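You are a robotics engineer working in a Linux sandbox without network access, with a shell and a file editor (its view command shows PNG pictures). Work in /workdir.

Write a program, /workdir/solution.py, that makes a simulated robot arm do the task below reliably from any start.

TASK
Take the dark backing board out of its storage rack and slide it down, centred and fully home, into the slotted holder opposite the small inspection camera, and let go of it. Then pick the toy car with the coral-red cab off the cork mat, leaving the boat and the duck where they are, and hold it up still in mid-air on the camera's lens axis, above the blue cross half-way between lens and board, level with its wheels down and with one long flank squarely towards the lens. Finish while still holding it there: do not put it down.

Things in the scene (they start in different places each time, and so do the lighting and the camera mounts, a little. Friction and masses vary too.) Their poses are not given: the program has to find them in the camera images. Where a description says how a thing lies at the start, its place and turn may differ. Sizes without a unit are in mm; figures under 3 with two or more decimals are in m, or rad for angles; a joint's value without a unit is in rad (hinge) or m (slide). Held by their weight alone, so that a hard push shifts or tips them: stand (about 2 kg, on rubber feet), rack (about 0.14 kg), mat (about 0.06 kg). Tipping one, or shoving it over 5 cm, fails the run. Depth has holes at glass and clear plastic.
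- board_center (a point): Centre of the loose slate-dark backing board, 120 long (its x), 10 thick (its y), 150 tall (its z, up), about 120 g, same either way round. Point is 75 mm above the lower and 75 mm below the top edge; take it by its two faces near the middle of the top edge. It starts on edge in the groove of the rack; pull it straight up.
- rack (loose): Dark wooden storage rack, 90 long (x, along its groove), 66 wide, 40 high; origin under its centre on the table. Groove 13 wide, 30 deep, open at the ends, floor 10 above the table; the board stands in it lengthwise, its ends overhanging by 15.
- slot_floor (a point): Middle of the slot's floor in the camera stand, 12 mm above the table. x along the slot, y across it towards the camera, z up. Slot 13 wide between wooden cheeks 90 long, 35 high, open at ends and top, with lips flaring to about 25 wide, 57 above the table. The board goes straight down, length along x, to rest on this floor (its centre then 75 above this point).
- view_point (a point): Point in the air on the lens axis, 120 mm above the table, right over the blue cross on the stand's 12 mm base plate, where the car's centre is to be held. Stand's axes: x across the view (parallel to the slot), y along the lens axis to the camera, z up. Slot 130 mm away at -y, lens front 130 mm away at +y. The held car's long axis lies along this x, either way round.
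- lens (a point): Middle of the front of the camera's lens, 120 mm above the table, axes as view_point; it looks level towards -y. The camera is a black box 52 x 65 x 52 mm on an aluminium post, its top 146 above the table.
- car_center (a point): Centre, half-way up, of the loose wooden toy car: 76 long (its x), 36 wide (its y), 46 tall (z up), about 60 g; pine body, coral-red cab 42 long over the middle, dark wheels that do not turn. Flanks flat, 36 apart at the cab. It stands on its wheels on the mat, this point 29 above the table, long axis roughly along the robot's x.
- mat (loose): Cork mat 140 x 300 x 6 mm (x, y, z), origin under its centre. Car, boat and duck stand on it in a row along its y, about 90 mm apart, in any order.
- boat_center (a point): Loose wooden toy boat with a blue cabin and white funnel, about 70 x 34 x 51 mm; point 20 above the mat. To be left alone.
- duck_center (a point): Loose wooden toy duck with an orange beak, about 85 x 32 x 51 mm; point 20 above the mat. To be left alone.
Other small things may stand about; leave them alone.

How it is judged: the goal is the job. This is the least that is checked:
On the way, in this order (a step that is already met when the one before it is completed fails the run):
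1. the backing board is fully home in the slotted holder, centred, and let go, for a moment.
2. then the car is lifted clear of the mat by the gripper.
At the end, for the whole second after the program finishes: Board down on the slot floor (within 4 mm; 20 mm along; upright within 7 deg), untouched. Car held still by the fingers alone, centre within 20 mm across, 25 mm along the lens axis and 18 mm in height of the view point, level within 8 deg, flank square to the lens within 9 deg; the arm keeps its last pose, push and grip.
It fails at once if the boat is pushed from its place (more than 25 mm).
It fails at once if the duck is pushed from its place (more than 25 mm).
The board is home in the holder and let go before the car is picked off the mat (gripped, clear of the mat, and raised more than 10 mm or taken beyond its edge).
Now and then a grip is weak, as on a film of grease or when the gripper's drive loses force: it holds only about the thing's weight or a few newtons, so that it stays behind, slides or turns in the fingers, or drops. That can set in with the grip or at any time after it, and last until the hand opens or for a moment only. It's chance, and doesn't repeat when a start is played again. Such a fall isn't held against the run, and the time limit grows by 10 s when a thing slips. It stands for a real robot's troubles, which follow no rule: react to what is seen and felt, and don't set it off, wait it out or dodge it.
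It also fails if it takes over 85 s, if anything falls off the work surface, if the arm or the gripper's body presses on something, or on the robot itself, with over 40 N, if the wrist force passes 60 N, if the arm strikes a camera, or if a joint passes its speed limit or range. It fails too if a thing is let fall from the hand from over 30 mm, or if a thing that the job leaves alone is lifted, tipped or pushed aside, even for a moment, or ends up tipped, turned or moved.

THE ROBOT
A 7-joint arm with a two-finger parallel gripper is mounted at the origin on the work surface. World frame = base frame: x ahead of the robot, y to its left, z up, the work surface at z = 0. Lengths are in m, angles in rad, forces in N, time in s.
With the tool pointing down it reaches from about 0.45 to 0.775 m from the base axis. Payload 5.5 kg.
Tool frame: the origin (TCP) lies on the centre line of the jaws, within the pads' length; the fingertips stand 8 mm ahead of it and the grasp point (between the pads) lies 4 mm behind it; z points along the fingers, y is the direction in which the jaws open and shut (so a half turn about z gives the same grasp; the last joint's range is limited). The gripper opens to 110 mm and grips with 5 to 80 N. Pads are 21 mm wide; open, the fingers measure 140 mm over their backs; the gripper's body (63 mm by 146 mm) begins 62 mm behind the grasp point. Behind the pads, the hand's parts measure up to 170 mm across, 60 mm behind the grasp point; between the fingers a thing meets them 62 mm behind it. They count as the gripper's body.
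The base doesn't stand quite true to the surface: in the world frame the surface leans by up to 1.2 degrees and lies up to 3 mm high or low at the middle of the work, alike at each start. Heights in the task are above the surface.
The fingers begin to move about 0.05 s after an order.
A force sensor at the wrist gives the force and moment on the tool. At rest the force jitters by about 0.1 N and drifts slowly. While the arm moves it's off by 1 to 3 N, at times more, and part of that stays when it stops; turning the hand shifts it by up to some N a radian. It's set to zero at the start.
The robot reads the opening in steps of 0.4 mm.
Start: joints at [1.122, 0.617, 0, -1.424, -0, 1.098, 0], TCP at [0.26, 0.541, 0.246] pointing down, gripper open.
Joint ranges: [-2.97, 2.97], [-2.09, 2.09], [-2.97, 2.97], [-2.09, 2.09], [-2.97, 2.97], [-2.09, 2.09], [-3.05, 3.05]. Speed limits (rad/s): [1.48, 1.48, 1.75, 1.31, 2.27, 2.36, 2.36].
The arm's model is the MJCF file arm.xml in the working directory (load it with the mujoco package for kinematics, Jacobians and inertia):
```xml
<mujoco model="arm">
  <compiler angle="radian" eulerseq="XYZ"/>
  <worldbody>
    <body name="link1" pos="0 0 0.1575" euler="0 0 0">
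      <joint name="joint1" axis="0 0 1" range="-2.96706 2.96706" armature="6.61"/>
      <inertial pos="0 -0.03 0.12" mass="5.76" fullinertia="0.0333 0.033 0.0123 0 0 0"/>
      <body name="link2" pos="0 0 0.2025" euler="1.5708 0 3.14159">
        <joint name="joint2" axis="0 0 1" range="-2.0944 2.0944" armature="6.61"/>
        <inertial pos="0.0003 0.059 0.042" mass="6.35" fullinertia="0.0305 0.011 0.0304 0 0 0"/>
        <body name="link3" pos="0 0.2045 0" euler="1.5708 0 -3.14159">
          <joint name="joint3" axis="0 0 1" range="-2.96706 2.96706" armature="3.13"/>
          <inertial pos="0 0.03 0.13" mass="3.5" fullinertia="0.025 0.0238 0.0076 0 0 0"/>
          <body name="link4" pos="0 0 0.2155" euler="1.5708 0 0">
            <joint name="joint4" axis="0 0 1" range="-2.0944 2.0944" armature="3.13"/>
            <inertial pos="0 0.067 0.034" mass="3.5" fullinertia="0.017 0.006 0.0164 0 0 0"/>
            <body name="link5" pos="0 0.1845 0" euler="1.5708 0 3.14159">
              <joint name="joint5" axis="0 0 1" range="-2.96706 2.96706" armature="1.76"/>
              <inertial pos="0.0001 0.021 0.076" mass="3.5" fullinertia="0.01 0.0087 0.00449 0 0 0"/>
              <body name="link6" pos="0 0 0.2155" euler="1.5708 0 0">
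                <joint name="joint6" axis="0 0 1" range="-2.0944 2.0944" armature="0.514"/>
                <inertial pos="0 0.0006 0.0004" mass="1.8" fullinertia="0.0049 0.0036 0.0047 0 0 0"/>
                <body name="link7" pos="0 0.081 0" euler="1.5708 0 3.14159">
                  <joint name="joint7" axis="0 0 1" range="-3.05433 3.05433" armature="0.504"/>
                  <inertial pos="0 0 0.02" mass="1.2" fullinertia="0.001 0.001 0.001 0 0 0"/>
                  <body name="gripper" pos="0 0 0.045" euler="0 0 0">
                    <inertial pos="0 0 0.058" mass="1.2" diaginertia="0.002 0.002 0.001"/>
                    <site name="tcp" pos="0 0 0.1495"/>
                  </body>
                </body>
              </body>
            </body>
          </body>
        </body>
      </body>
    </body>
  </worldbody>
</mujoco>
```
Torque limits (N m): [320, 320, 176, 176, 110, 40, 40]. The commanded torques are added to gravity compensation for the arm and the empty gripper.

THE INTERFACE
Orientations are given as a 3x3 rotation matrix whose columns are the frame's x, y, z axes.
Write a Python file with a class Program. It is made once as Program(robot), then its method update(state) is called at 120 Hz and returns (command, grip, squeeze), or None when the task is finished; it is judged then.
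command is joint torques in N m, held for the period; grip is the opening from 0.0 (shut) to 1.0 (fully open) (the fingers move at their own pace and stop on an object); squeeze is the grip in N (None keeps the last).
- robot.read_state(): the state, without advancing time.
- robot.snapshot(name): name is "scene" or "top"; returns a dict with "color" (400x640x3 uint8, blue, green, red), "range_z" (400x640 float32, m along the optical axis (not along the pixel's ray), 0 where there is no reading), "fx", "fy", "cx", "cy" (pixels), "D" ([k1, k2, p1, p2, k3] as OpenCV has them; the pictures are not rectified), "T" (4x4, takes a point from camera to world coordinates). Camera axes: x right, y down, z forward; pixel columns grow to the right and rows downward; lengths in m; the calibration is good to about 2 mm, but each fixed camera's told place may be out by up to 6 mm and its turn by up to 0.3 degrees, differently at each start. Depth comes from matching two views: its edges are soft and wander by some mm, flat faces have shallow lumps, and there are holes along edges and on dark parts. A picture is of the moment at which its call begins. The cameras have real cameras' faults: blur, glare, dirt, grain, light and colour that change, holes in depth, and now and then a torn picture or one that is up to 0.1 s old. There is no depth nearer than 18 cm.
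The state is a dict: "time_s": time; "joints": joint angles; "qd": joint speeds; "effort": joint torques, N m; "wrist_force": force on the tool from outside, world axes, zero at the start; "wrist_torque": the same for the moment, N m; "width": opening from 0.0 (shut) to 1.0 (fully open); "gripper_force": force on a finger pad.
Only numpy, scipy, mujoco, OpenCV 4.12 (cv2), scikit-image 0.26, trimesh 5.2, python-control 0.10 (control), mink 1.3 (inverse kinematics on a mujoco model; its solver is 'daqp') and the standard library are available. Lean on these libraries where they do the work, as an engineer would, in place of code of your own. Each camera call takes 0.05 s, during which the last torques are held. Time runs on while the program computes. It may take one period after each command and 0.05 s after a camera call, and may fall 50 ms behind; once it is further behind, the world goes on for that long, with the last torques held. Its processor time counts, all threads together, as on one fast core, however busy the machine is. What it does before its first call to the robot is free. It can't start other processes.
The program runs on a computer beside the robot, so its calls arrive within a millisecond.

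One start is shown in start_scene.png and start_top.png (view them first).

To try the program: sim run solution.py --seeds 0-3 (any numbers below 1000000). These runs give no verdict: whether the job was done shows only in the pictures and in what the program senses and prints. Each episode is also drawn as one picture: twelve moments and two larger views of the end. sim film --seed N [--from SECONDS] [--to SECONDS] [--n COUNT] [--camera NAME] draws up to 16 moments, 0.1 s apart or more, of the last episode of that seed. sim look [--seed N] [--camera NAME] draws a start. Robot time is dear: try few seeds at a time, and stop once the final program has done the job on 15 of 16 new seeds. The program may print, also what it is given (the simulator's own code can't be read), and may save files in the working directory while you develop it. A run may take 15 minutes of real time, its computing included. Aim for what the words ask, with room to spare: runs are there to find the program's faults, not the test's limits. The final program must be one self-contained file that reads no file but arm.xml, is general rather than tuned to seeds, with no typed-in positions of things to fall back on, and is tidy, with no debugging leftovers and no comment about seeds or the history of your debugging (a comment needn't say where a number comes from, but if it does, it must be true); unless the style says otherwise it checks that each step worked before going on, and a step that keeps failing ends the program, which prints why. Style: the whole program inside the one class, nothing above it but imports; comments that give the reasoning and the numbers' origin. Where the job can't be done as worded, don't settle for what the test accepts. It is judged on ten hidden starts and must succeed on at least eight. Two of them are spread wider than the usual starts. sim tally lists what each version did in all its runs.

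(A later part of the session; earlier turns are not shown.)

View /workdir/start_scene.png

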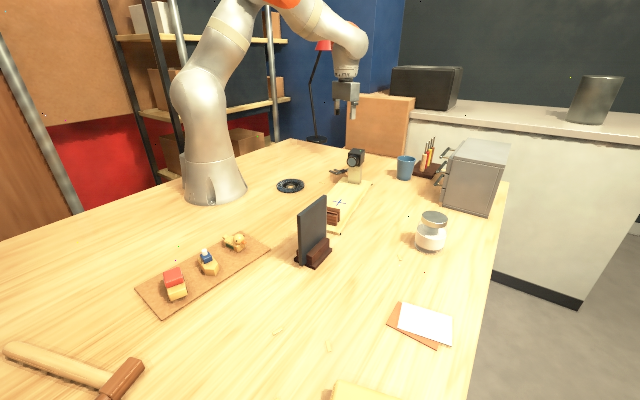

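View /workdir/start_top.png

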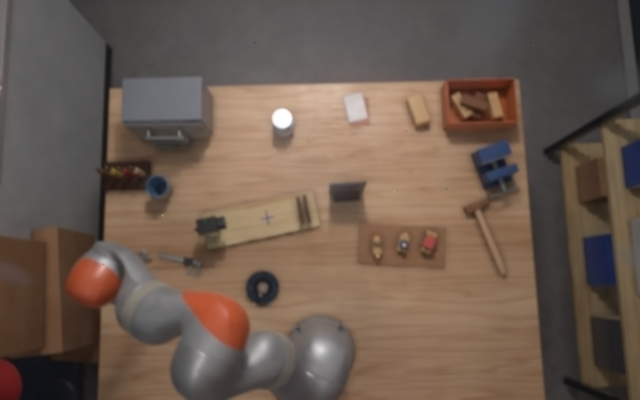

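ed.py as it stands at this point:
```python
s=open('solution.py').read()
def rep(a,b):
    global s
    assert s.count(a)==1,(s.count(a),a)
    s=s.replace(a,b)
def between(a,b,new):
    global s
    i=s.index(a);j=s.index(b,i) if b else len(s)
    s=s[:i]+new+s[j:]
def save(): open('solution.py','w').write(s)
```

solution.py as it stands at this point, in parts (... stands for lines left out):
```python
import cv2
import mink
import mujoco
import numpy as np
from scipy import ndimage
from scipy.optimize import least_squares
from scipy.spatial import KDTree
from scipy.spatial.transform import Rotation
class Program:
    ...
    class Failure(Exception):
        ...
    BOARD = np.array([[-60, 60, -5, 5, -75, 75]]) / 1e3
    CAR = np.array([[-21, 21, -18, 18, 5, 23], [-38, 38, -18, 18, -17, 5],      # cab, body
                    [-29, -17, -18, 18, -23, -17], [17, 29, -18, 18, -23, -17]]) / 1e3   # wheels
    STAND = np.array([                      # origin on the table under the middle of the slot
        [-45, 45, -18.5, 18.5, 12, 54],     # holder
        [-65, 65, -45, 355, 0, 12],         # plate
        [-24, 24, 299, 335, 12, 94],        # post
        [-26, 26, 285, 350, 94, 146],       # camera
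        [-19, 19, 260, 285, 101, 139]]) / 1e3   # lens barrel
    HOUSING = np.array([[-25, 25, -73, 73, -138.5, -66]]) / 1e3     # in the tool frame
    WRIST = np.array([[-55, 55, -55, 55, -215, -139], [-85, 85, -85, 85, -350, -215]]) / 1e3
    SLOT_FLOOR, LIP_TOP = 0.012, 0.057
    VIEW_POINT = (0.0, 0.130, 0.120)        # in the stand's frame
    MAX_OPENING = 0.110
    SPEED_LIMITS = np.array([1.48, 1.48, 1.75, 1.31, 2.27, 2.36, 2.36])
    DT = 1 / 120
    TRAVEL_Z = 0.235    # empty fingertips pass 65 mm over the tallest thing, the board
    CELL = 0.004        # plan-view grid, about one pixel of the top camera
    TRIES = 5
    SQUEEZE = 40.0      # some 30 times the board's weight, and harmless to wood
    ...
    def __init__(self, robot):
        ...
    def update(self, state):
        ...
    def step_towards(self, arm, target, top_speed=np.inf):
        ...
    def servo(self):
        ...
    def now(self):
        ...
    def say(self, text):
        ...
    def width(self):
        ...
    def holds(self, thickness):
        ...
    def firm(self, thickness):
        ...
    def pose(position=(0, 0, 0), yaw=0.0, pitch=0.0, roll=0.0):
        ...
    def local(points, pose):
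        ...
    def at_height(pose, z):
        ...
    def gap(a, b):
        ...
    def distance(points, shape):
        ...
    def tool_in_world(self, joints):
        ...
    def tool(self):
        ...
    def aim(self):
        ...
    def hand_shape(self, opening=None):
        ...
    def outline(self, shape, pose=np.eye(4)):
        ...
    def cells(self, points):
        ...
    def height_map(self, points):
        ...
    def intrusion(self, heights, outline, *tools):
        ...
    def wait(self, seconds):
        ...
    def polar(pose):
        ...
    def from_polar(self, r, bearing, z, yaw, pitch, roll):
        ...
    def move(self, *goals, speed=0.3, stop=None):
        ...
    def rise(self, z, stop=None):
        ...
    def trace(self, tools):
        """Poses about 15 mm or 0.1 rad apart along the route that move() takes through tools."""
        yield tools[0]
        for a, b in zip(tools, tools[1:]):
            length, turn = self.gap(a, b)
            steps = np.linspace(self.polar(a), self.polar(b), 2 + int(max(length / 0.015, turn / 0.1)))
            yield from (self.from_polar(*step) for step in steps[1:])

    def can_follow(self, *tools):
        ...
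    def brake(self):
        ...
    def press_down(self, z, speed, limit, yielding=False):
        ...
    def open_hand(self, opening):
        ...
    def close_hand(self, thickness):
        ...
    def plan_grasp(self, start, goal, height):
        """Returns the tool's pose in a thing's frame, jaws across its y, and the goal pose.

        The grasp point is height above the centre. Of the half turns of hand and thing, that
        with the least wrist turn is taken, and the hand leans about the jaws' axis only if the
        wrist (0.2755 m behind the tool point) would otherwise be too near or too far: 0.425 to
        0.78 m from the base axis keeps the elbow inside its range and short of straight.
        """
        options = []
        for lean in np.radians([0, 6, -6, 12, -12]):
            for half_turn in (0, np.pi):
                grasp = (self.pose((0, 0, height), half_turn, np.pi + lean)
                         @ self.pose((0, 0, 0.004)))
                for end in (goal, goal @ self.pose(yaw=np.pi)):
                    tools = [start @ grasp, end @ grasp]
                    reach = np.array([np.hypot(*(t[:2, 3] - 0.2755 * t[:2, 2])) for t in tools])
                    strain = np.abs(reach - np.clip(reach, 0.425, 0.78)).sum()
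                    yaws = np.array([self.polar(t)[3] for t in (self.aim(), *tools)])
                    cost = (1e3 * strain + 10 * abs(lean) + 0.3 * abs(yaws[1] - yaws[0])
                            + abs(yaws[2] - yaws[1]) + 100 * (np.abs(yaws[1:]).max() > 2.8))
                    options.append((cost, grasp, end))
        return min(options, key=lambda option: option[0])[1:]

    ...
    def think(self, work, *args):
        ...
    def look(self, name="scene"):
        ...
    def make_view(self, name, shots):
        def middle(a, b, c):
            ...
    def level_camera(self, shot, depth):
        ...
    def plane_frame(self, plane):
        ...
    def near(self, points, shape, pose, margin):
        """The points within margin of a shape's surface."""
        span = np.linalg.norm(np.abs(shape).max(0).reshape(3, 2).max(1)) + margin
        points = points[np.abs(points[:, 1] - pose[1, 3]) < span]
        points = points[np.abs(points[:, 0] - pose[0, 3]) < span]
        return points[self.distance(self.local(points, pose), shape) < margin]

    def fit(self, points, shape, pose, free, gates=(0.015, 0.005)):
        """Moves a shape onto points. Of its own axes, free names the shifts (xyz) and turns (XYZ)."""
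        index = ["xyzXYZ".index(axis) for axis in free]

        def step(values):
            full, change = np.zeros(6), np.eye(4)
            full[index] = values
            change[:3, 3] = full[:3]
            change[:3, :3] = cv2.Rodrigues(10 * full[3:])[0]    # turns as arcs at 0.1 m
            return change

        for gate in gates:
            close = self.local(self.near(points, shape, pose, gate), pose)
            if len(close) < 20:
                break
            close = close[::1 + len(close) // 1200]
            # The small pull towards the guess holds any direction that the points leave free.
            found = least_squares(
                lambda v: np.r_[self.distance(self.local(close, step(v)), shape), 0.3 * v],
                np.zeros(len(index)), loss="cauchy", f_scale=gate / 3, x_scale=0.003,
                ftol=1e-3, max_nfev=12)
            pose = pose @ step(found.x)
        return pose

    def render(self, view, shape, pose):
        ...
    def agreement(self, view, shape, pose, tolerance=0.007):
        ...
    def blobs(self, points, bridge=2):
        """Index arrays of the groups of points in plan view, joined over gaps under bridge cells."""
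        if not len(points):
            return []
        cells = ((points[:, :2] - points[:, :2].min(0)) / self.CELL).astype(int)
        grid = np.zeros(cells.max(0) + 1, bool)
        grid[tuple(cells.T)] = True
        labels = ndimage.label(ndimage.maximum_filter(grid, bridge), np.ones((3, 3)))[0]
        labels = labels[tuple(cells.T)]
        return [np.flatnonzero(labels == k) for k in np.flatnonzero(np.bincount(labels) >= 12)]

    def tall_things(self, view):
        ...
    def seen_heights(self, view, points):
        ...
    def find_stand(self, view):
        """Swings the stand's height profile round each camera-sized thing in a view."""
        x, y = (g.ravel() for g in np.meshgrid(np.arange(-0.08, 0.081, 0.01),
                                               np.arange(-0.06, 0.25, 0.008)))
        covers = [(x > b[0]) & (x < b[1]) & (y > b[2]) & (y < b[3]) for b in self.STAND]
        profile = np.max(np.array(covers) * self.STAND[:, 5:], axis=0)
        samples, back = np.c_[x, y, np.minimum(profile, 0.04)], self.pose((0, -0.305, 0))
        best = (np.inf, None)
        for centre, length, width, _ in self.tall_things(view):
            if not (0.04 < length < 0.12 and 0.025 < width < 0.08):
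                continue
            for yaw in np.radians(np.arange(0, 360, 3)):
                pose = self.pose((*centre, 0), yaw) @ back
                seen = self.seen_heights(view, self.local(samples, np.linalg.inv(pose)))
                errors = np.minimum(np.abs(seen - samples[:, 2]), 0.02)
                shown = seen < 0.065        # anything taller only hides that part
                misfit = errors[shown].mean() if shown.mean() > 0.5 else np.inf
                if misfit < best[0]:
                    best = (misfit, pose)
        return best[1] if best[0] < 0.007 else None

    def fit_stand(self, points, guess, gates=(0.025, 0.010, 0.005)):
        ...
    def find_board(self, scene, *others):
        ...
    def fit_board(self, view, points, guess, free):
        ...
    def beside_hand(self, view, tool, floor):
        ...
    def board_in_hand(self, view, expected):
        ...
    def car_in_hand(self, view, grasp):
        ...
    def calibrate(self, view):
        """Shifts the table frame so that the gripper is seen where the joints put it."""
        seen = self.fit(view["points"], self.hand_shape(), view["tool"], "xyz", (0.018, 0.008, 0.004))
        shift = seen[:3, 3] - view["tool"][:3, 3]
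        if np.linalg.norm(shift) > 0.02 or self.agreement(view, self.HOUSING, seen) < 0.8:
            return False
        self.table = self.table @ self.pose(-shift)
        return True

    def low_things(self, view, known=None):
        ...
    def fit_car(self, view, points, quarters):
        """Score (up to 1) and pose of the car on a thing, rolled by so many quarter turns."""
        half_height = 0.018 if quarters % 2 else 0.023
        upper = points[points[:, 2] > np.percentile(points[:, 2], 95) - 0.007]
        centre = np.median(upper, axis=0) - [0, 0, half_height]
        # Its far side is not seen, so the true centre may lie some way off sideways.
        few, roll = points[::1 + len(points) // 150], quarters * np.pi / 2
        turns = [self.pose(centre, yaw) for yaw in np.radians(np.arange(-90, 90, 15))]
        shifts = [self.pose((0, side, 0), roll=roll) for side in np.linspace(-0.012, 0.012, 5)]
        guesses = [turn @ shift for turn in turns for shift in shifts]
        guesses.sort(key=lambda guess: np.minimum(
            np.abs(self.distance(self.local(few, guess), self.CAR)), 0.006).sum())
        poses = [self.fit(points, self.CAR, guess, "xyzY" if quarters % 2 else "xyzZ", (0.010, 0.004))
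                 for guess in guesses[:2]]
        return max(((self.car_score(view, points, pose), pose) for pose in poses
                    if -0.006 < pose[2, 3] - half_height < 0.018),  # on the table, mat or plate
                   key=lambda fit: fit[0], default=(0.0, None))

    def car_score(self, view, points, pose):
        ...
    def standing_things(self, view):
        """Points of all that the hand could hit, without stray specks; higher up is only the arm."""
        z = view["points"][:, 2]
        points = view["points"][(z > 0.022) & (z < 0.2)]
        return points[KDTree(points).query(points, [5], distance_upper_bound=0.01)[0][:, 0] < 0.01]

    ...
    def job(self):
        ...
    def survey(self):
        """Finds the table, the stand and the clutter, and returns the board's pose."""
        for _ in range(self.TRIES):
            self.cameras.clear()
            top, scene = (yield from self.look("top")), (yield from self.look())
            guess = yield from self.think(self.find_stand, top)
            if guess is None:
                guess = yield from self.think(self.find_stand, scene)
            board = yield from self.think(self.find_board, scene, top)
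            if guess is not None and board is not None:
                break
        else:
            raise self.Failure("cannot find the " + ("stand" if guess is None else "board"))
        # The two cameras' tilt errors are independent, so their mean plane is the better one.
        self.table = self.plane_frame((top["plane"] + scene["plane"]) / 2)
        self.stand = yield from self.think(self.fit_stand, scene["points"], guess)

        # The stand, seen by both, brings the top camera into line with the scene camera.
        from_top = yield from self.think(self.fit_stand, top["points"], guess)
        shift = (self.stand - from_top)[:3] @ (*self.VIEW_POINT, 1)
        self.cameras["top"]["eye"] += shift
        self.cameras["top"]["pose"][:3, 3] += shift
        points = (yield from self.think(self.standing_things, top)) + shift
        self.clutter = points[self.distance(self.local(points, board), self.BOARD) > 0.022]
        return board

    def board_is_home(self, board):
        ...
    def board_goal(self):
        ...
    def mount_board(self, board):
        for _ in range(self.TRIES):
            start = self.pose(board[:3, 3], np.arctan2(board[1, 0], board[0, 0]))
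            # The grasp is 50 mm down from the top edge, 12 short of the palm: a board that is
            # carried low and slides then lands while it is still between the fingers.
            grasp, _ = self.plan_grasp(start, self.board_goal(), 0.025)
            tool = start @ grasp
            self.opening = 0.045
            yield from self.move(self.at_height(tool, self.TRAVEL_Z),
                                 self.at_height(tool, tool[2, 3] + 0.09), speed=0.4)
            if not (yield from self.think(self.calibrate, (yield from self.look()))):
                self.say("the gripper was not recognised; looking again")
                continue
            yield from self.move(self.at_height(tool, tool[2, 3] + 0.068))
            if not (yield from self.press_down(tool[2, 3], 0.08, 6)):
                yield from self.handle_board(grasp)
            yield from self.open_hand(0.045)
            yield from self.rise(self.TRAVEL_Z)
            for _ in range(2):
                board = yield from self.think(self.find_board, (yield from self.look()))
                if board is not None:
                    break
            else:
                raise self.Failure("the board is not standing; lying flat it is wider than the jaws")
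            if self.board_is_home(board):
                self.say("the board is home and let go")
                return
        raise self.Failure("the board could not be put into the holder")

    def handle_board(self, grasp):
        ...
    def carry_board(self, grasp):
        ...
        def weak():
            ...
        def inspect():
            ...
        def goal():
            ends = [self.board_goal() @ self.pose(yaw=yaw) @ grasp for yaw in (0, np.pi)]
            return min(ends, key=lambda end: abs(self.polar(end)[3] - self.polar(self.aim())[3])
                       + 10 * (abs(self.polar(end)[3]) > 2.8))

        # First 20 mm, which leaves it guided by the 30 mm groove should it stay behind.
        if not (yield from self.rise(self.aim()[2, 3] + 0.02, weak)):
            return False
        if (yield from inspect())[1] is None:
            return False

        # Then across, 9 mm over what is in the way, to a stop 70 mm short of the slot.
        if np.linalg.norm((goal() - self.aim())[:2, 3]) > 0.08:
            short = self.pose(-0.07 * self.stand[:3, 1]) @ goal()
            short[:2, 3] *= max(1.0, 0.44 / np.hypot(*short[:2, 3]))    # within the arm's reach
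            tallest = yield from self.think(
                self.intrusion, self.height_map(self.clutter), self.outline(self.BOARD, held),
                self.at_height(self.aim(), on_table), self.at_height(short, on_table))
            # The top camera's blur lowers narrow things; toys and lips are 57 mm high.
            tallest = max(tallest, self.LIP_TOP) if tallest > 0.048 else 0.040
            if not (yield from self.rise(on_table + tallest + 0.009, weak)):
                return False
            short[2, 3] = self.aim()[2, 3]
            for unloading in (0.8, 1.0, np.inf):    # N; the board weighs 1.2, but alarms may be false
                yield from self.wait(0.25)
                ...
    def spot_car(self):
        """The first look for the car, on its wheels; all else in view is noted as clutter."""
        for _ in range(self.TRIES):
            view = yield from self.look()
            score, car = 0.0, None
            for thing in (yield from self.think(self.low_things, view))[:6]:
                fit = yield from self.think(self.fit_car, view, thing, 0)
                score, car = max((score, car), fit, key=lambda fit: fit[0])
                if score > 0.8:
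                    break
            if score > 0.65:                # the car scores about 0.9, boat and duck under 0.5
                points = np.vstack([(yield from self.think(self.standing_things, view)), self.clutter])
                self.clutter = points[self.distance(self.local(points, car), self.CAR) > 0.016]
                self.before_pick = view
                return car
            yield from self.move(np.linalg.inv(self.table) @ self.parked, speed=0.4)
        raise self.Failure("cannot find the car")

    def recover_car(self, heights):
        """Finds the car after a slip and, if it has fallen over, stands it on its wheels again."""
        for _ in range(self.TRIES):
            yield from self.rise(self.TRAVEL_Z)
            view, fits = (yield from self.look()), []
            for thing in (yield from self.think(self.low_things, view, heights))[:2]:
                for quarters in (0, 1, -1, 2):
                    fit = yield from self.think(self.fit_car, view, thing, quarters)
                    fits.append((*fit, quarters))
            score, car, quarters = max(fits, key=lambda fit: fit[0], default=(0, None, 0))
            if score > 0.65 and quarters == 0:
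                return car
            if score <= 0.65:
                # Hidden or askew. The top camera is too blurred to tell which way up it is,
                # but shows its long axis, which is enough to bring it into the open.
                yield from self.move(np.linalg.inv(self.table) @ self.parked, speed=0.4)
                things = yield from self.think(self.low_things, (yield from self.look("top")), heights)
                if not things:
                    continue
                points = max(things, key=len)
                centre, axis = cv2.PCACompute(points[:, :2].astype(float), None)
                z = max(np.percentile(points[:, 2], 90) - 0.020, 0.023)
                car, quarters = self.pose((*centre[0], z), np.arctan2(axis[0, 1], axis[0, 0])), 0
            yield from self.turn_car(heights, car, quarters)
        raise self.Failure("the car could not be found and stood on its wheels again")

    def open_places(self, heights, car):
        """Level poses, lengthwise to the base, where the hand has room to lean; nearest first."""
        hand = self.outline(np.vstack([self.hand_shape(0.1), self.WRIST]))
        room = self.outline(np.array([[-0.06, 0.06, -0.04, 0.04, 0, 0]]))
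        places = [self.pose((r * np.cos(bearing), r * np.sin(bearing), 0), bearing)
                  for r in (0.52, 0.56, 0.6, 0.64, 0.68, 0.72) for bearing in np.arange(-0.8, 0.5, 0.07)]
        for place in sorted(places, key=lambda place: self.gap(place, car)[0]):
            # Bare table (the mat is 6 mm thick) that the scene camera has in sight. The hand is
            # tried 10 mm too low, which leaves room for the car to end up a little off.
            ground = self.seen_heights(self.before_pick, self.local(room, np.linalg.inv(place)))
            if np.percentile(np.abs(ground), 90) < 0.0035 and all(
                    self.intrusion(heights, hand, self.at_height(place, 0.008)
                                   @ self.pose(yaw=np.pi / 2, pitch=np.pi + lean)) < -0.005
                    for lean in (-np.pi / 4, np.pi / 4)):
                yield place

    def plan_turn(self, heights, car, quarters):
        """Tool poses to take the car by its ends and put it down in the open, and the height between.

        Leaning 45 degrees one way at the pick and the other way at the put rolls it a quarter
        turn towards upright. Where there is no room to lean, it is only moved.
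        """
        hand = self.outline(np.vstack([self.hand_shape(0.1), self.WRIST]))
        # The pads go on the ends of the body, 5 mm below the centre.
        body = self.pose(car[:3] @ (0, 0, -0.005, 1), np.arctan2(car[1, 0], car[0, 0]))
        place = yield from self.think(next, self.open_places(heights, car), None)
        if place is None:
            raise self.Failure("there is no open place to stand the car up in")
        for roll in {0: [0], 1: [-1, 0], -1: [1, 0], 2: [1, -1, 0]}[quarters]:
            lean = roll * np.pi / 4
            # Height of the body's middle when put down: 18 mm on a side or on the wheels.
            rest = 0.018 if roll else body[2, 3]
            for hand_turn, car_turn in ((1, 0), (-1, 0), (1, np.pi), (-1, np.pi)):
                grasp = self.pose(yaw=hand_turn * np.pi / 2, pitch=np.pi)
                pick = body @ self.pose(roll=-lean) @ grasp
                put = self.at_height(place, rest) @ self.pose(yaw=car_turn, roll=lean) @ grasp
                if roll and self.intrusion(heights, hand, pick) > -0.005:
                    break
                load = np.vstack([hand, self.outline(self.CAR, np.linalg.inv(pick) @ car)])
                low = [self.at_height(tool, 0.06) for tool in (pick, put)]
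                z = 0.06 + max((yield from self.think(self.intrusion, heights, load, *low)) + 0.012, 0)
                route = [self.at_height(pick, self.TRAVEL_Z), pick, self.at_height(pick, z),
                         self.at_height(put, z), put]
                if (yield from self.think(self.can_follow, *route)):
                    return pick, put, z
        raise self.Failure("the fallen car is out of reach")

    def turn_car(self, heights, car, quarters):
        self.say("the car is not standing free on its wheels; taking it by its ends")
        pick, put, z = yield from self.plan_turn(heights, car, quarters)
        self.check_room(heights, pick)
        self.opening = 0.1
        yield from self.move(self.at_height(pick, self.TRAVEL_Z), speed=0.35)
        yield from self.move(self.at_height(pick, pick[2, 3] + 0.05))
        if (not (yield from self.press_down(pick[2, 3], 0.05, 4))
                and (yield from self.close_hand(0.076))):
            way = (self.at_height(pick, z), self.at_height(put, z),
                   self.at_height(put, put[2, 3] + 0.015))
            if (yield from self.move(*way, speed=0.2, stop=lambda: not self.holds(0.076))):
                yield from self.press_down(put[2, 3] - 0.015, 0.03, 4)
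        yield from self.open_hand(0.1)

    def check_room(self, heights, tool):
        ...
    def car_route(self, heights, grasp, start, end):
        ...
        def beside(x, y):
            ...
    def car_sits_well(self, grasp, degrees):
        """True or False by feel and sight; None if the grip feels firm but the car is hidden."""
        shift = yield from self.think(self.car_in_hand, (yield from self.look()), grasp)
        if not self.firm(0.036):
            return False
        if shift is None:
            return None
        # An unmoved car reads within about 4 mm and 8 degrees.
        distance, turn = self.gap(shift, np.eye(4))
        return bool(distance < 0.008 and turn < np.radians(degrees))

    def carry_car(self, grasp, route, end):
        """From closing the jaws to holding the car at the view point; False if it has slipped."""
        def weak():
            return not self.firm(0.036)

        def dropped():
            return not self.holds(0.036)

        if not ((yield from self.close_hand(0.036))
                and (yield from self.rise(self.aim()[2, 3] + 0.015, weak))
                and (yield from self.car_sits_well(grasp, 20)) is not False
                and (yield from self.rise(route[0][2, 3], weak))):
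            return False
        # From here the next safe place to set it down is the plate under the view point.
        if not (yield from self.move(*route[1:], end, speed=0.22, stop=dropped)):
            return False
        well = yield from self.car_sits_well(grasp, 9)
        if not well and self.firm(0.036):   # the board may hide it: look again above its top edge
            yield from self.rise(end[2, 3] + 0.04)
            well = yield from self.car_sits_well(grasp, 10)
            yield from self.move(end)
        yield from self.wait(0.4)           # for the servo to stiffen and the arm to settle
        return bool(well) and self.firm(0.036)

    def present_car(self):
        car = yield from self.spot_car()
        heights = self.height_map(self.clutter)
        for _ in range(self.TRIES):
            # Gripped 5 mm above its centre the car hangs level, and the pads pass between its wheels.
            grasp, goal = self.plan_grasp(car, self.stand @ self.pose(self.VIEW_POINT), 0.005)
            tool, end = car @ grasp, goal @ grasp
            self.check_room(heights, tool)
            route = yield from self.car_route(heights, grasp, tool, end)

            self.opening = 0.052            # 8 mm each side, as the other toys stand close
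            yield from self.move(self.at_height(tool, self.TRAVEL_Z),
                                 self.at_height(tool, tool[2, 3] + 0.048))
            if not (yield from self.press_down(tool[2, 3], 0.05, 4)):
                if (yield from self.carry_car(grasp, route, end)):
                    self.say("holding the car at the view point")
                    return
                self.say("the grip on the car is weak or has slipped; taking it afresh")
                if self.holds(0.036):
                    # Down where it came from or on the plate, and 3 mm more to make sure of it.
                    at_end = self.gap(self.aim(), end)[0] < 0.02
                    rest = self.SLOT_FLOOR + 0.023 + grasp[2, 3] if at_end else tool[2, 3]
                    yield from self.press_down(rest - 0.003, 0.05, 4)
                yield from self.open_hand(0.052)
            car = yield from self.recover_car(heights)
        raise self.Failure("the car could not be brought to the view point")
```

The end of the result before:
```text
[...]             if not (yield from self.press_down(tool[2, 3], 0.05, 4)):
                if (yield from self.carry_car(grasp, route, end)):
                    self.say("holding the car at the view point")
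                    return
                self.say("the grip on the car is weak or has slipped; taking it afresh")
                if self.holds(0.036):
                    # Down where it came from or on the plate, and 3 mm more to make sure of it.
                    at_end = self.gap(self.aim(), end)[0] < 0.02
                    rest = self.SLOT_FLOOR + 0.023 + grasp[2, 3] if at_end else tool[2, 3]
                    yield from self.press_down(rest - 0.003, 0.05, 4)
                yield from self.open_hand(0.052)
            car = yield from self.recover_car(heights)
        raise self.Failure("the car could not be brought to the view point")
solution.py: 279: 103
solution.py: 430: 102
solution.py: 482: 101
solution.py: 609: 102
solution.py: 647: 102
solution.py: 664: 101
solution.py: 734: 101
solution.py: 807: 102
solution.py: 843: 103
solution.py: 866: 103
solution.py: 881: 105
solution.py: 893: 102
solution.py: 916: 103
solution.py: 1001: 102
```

```bash
cd /workdir; python - <<'E'
from ed import *
rep("        self.clutter = points[self.distance(self.local(points, board), self.BOARD) > 0.022]\n","        # Board and rack (33 mm each side of the groove) are left out, with their blur.\n        self.clutter = points[self.distance(self.local(points, board), self.BOARD) > 0.035]\n")
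rep('''            # The top camera's blur lowers narrow things; toys and lips are 57 mm high.
            tallest = max(tallest, self.LIP_TOP) if tallest > 0.048 else 0.040
''','''            # The rack is 40 mm high. The top camera's blur lowers narrow things, so anything
            # else counts as at least the 57 mm of the toys and the lips.
            tallest = max(tallest, self.LIP_TOP) if tallest > 0 else 0.040
''')
rep('''            if (yield from self.move(*way, speed=0.2, stop=lambda: not self.holds(0.076))):
''','''            yield from self.move(*way, speed=0.2, stop=lambda: not self.holds(0.076))
            if self.holds(0.076):
''')
rep('''            well = yield from self.car_sits_well(grasp, 10)
''','''            second = yield from self.car_sits_well(grasp, 10)
            well = well if second is None else second
''')
rep("return bool(well) and self.firm(0.036)","return well is not False and self.firm(0.036)")
rep("# the car scores about 0.9, boat and duck under 0.5","# the car scores about 0.9, boat and duck up to 0.55")
rep("within about 4 mm and 8 degrees","within about 6 mm and 8 degrees")
rep('''        samples, back = np.c_[x, y, np.minimum(profile, 0.04)], self.pose((0, -0.305, 0))
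''','''        samples = np.c_[x, y, np.minimum(profile, 0.04)]    # blur rounds the holder off to 40 mm
        back = self.pose((0, -0.305, 0))                    # from the middle of camera and lens
''')
rep("        return best[1] if best[0] < 0.007 else None","        return best[1] if best[0] < 0.007 else None         # the stand itself gives 4 to 6 mm")
rep('''                self.say("the board is home and let go")
''','''                along, across, _ = 1e3 * self.local(board[:3, 3], self.stand)
                self.say(f"the board is home and let go: {along:+.0f} mm along, {across:+.0f} mm "
                         f"across, {np.degrees(np.arccos(board[2, 2])):.1f} degrees from upright")
''')
rep('''        distance, turn = self.gap(shift, np.eye(4))
''','''        distance, turn = self.gap(shift, np.eye(4))
        self.say(f"the car is seen {1e3 * distance:.0f} mm and {np.degrees(turn):.0f} degrees "
                 "from its place in the grasp")
''')
# long lines
rep("            steps = np.linspace(self.polar(a), self.polar(b), 2 + int(max(length / 0.015, turn / 0.1)))\n","            count = 2 + int(max(length / 0.015, turn / 0.1))\n            steps = np.linspace(self.polar(a), self.polar(b), count)\n")
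rep("Moves a shape onto points. Of its own axes, free names the shifts (xyz) and turns (XYZ).","Moves a shape onto points; free names shifts (xyz) and turns (XYZ) in its own axes.")
rep("Index arrays of the groups of points in plan view, joined over gaps under bridge cells.","Index arrays of groups of points in plan view, joined over gaps under bridge cells.")
rep('''        seen = self.fit(view["points"], self.hand_shape(), view["tool"], "xyz", (0.018, 0.008, 0.004))
        shift = seen[:3, 3] - view["tool"][:3, 3]
''','''        tool = view["tool"]
        seen = self.fit(view["points"], self.hand_shape(), tool, "xyz", (0.018, 0.008, 0.004))
        shift = seen[:3, 3] - tool[:3, 3]
''')
rep('''        poses = [self.fit(points, self.CAR, guess, "xyzY" if quarters % 2 else "xyzZ", (0.010, 0.004))
                 for guess in guesses[:2]]
''','''        free = "xyzY" if quarters % 2 else "xyzZ"       # it may turn about the vertical only
        poses = [self.fit(points, self.CAR, guess, free, (0.010, 0.004)) for guess in guesses[:2]]
''')
rep("Points of all that the hand could hit, without stray specks; higher up is only the arm.","Points of what the hand could hit, less stray specks; higher up is only the arm.")
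rep("            for unloading in (0.8, 1.0, np.inf):    # N; the board weighs 1.2, but alarms may be false\n","            # If its 1.2 N of weight seems to go, stop and look; the sensor gives false alarms.\n            for unloading in (0.8, 1.0, np.inf):\n")
rep("                points = np.vstack([(yield from self.think(self.standing_things, view)), self.clutter])\n","                points = yield from self.think(self.standing_things, view)\n                points = np.vstack([points, self.clutter])\n")
rep('''                things = yield from self.think(self.low_things, (yield from self.look("top")), heights)
''','''                view = yield from self.look("top")
                things = yield from self.think(self.low_things, view, heights)
''')
rep("                  for r in (0.52, 0.56, 0.6, 0.64, 0.68, 0.72) for bearing in np.arange(-0.8, 0.5, 0.07)]","                  for r in np.linspace(0.52, 0.72, 6) for bearing in np.arange(-0.8, 0.5, 0.07)]")
rep("Tool poses to take the car by its ends and put it down in the open, and the height between.","Tool poses to pick the car by its ends and put it in the open, and the height between.")
rep("                z = 0.06 + max((yield from self.think(self.intrusion, heights, load, *low)) + 0.012, 0)\n","                dip = yield from self.think(self.intrusion, heights, load, *low)\n                z = 0.06 + max(dip + 0.012, 0)\n")
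rep("# Gripped 5 mm above its centre the car hangs level, and the pads pass between its wheels.","# Gripped 5 mm above its centre it hangs level, and the pads pass between its wheels.")
rep("def fit(self, points, shape, pose, free, gates=(0.015, 0.005)):","def fit(self, points, shape, pose, free, gates):")
rep('''        """Returns the tool's pose in a thing's frame''','''        """Returns the tool's pose in a thing's frame''')
save()
E
sed -n 736,775p solution.py; awk 'length>100{print FILENAME": "FNR": "length}' solution.py; python -m pyflakes solution.py 2>&1 | head -3; sim run solution.py --seeds 1000-1003
```

```text
                    break
            else:
                raise self.Failure("the board is not standing; lying flat it is wider than the jaws")
            if self.board_is_home(board):
                along, across, _ = 1e3 * self.local(board[:3, 3], self.stand)
                self.say(f"the board is home and let go: {along:+.0f} mm along, {across:+.0f} mm "
                         f"across, {np.degrees(np.arccos(board[2, 2])):.1f} degrees from upright")
                return
        raise self.Failure("the board could not be put into the holder")

    def handle_board(self, grasp):
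        """From jaws astride the board to jaws astride it in the slot, or until it is lost.

        Putting it into the slot and recovering from a slip end alike: the board is lowered
        until it stands on something, and the jaws open just enough to keep it from toppling.
        """
        held = np.linalg.inv(grasp)
        for _ in range(self.TRIES):
            if not ((yield from self.close_hand(0.010)) and (yield from self.carry_board(grasp))):
                self.say("the grip on the board is weak or has slipped; setting it down")
            if not self.holds(0.010):
                return
            on_table = grasp[2, 3] + 0.075      # the tool's height with the board on the table
            if not (yield from self.press_down(on_table + self.SLOT_FLOOR + 0.005, 0.035, 7, True)):
                yield from self.press_down(on_table - 0.004, 0.012, 5, True)
            yield from self.open_hand(0.020)
            view = yield from self.look()
            board = yield from self.think(self.board_in_hand, view, view["tool"] @ held)
            if board is None:
                yield from self.move(self.at_height(self.aim(), self.aim()[2, 3] + 0.005))
            elif self.board_is_home(board):
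                return
            else:
                yield from self.move(board @ grasp)

    def carry_board(self, grasp):
        """Brings the board to just over the slot, in stages; False as soon as it has slipped."""
        held = np.linalg.inv(grasp)
        on_table = grasp[2, 3] + 0.075

solution.py: 738: 101
seed 1000: ran (27.76 s)
  peaks (forces smoothed over 0.04 s; joint_speed as a share of its limit): {'wrist_N': 4.08, 'joint_speed': 0.69}
  printed:
     16.6 s  the board is home and let go: -1 mm along, +1 mm across, 1.1 degrees from upright
     21.8 s  the car is seen 1 mm and 0 degrees from its place in the grasp
     26.1 s  the car is seen 2 mm and 1 degrees from its place in the grasp
     26.5 s  holding the car at the view point
seed 1001: ran (26.15 s, 0.05 s of it while the program computed)
  peaks (forces smoothed over 0.04 s; joint_speed as a share of its limit): {'wrist_N': 6.35, 'joint_speed': 0.73}
  printed:
     15.5 s  the board is home and let go: -1 mm along, +1 mm across, 0.6 degrees from upright
     20.4 s  the car is seen 2 mm and 3 degrees from its place in the grasp
     24.4 s  the car is seen 0 mm and 1 degrees from its place in the grasp
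     24.9 s  holding the car at the view point
seed 1002: ran (32.07 s, 0.17 s of it while the program computed)
  peaks (forces smoothed over 0.04 s; joint_speed as a share of its limit): {'wrist_N': 6.02, 'joint_speed': 0.69}
  printed:
     16.0 s  the board is home and let go: +0 mm along, +1 mm across, 0.1 degrees from upright
     20.3 s  the grip on the car is weak or has slipped; taking it afresh
     26.3 s  the car is seen 2 mm and 0 degrees from its place in the grasp
     30.4 s  the car is seen 5 mm and 3 degrees from its place in the grasp
     30.8 s  holding the car at the view point
seed 1003: ran (26.32 s)
  peaks (forces smoothed over 0.04 s; joint_speed as a share of its limit): {'wrist_N': 4.2, 'joint_speed': 0.73}
  printed:
     15.8 s  the board is home and let go: -0 mm along, +0 mm across, 0.3 degrees from upright
     20.7 s  the car is seen 1 mm and 3 degrees from its place in the grasp
     24.6 s  the car is seen 1 mm and 0 degrees from its place in the grasp
     25.0 s  holding the car at the view point
seed 1000 drawn, picture: /workdir/pics/film_40_1000.png
seed 1001 drawn, picture: /workdir/pics/film_40_1001.png
seed 1002 drawn, picture: /workdir/pics/film_40_1002.png
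seed 1003 drawn, picture: /workdir/pics/film_40_1003.png
4 run
```

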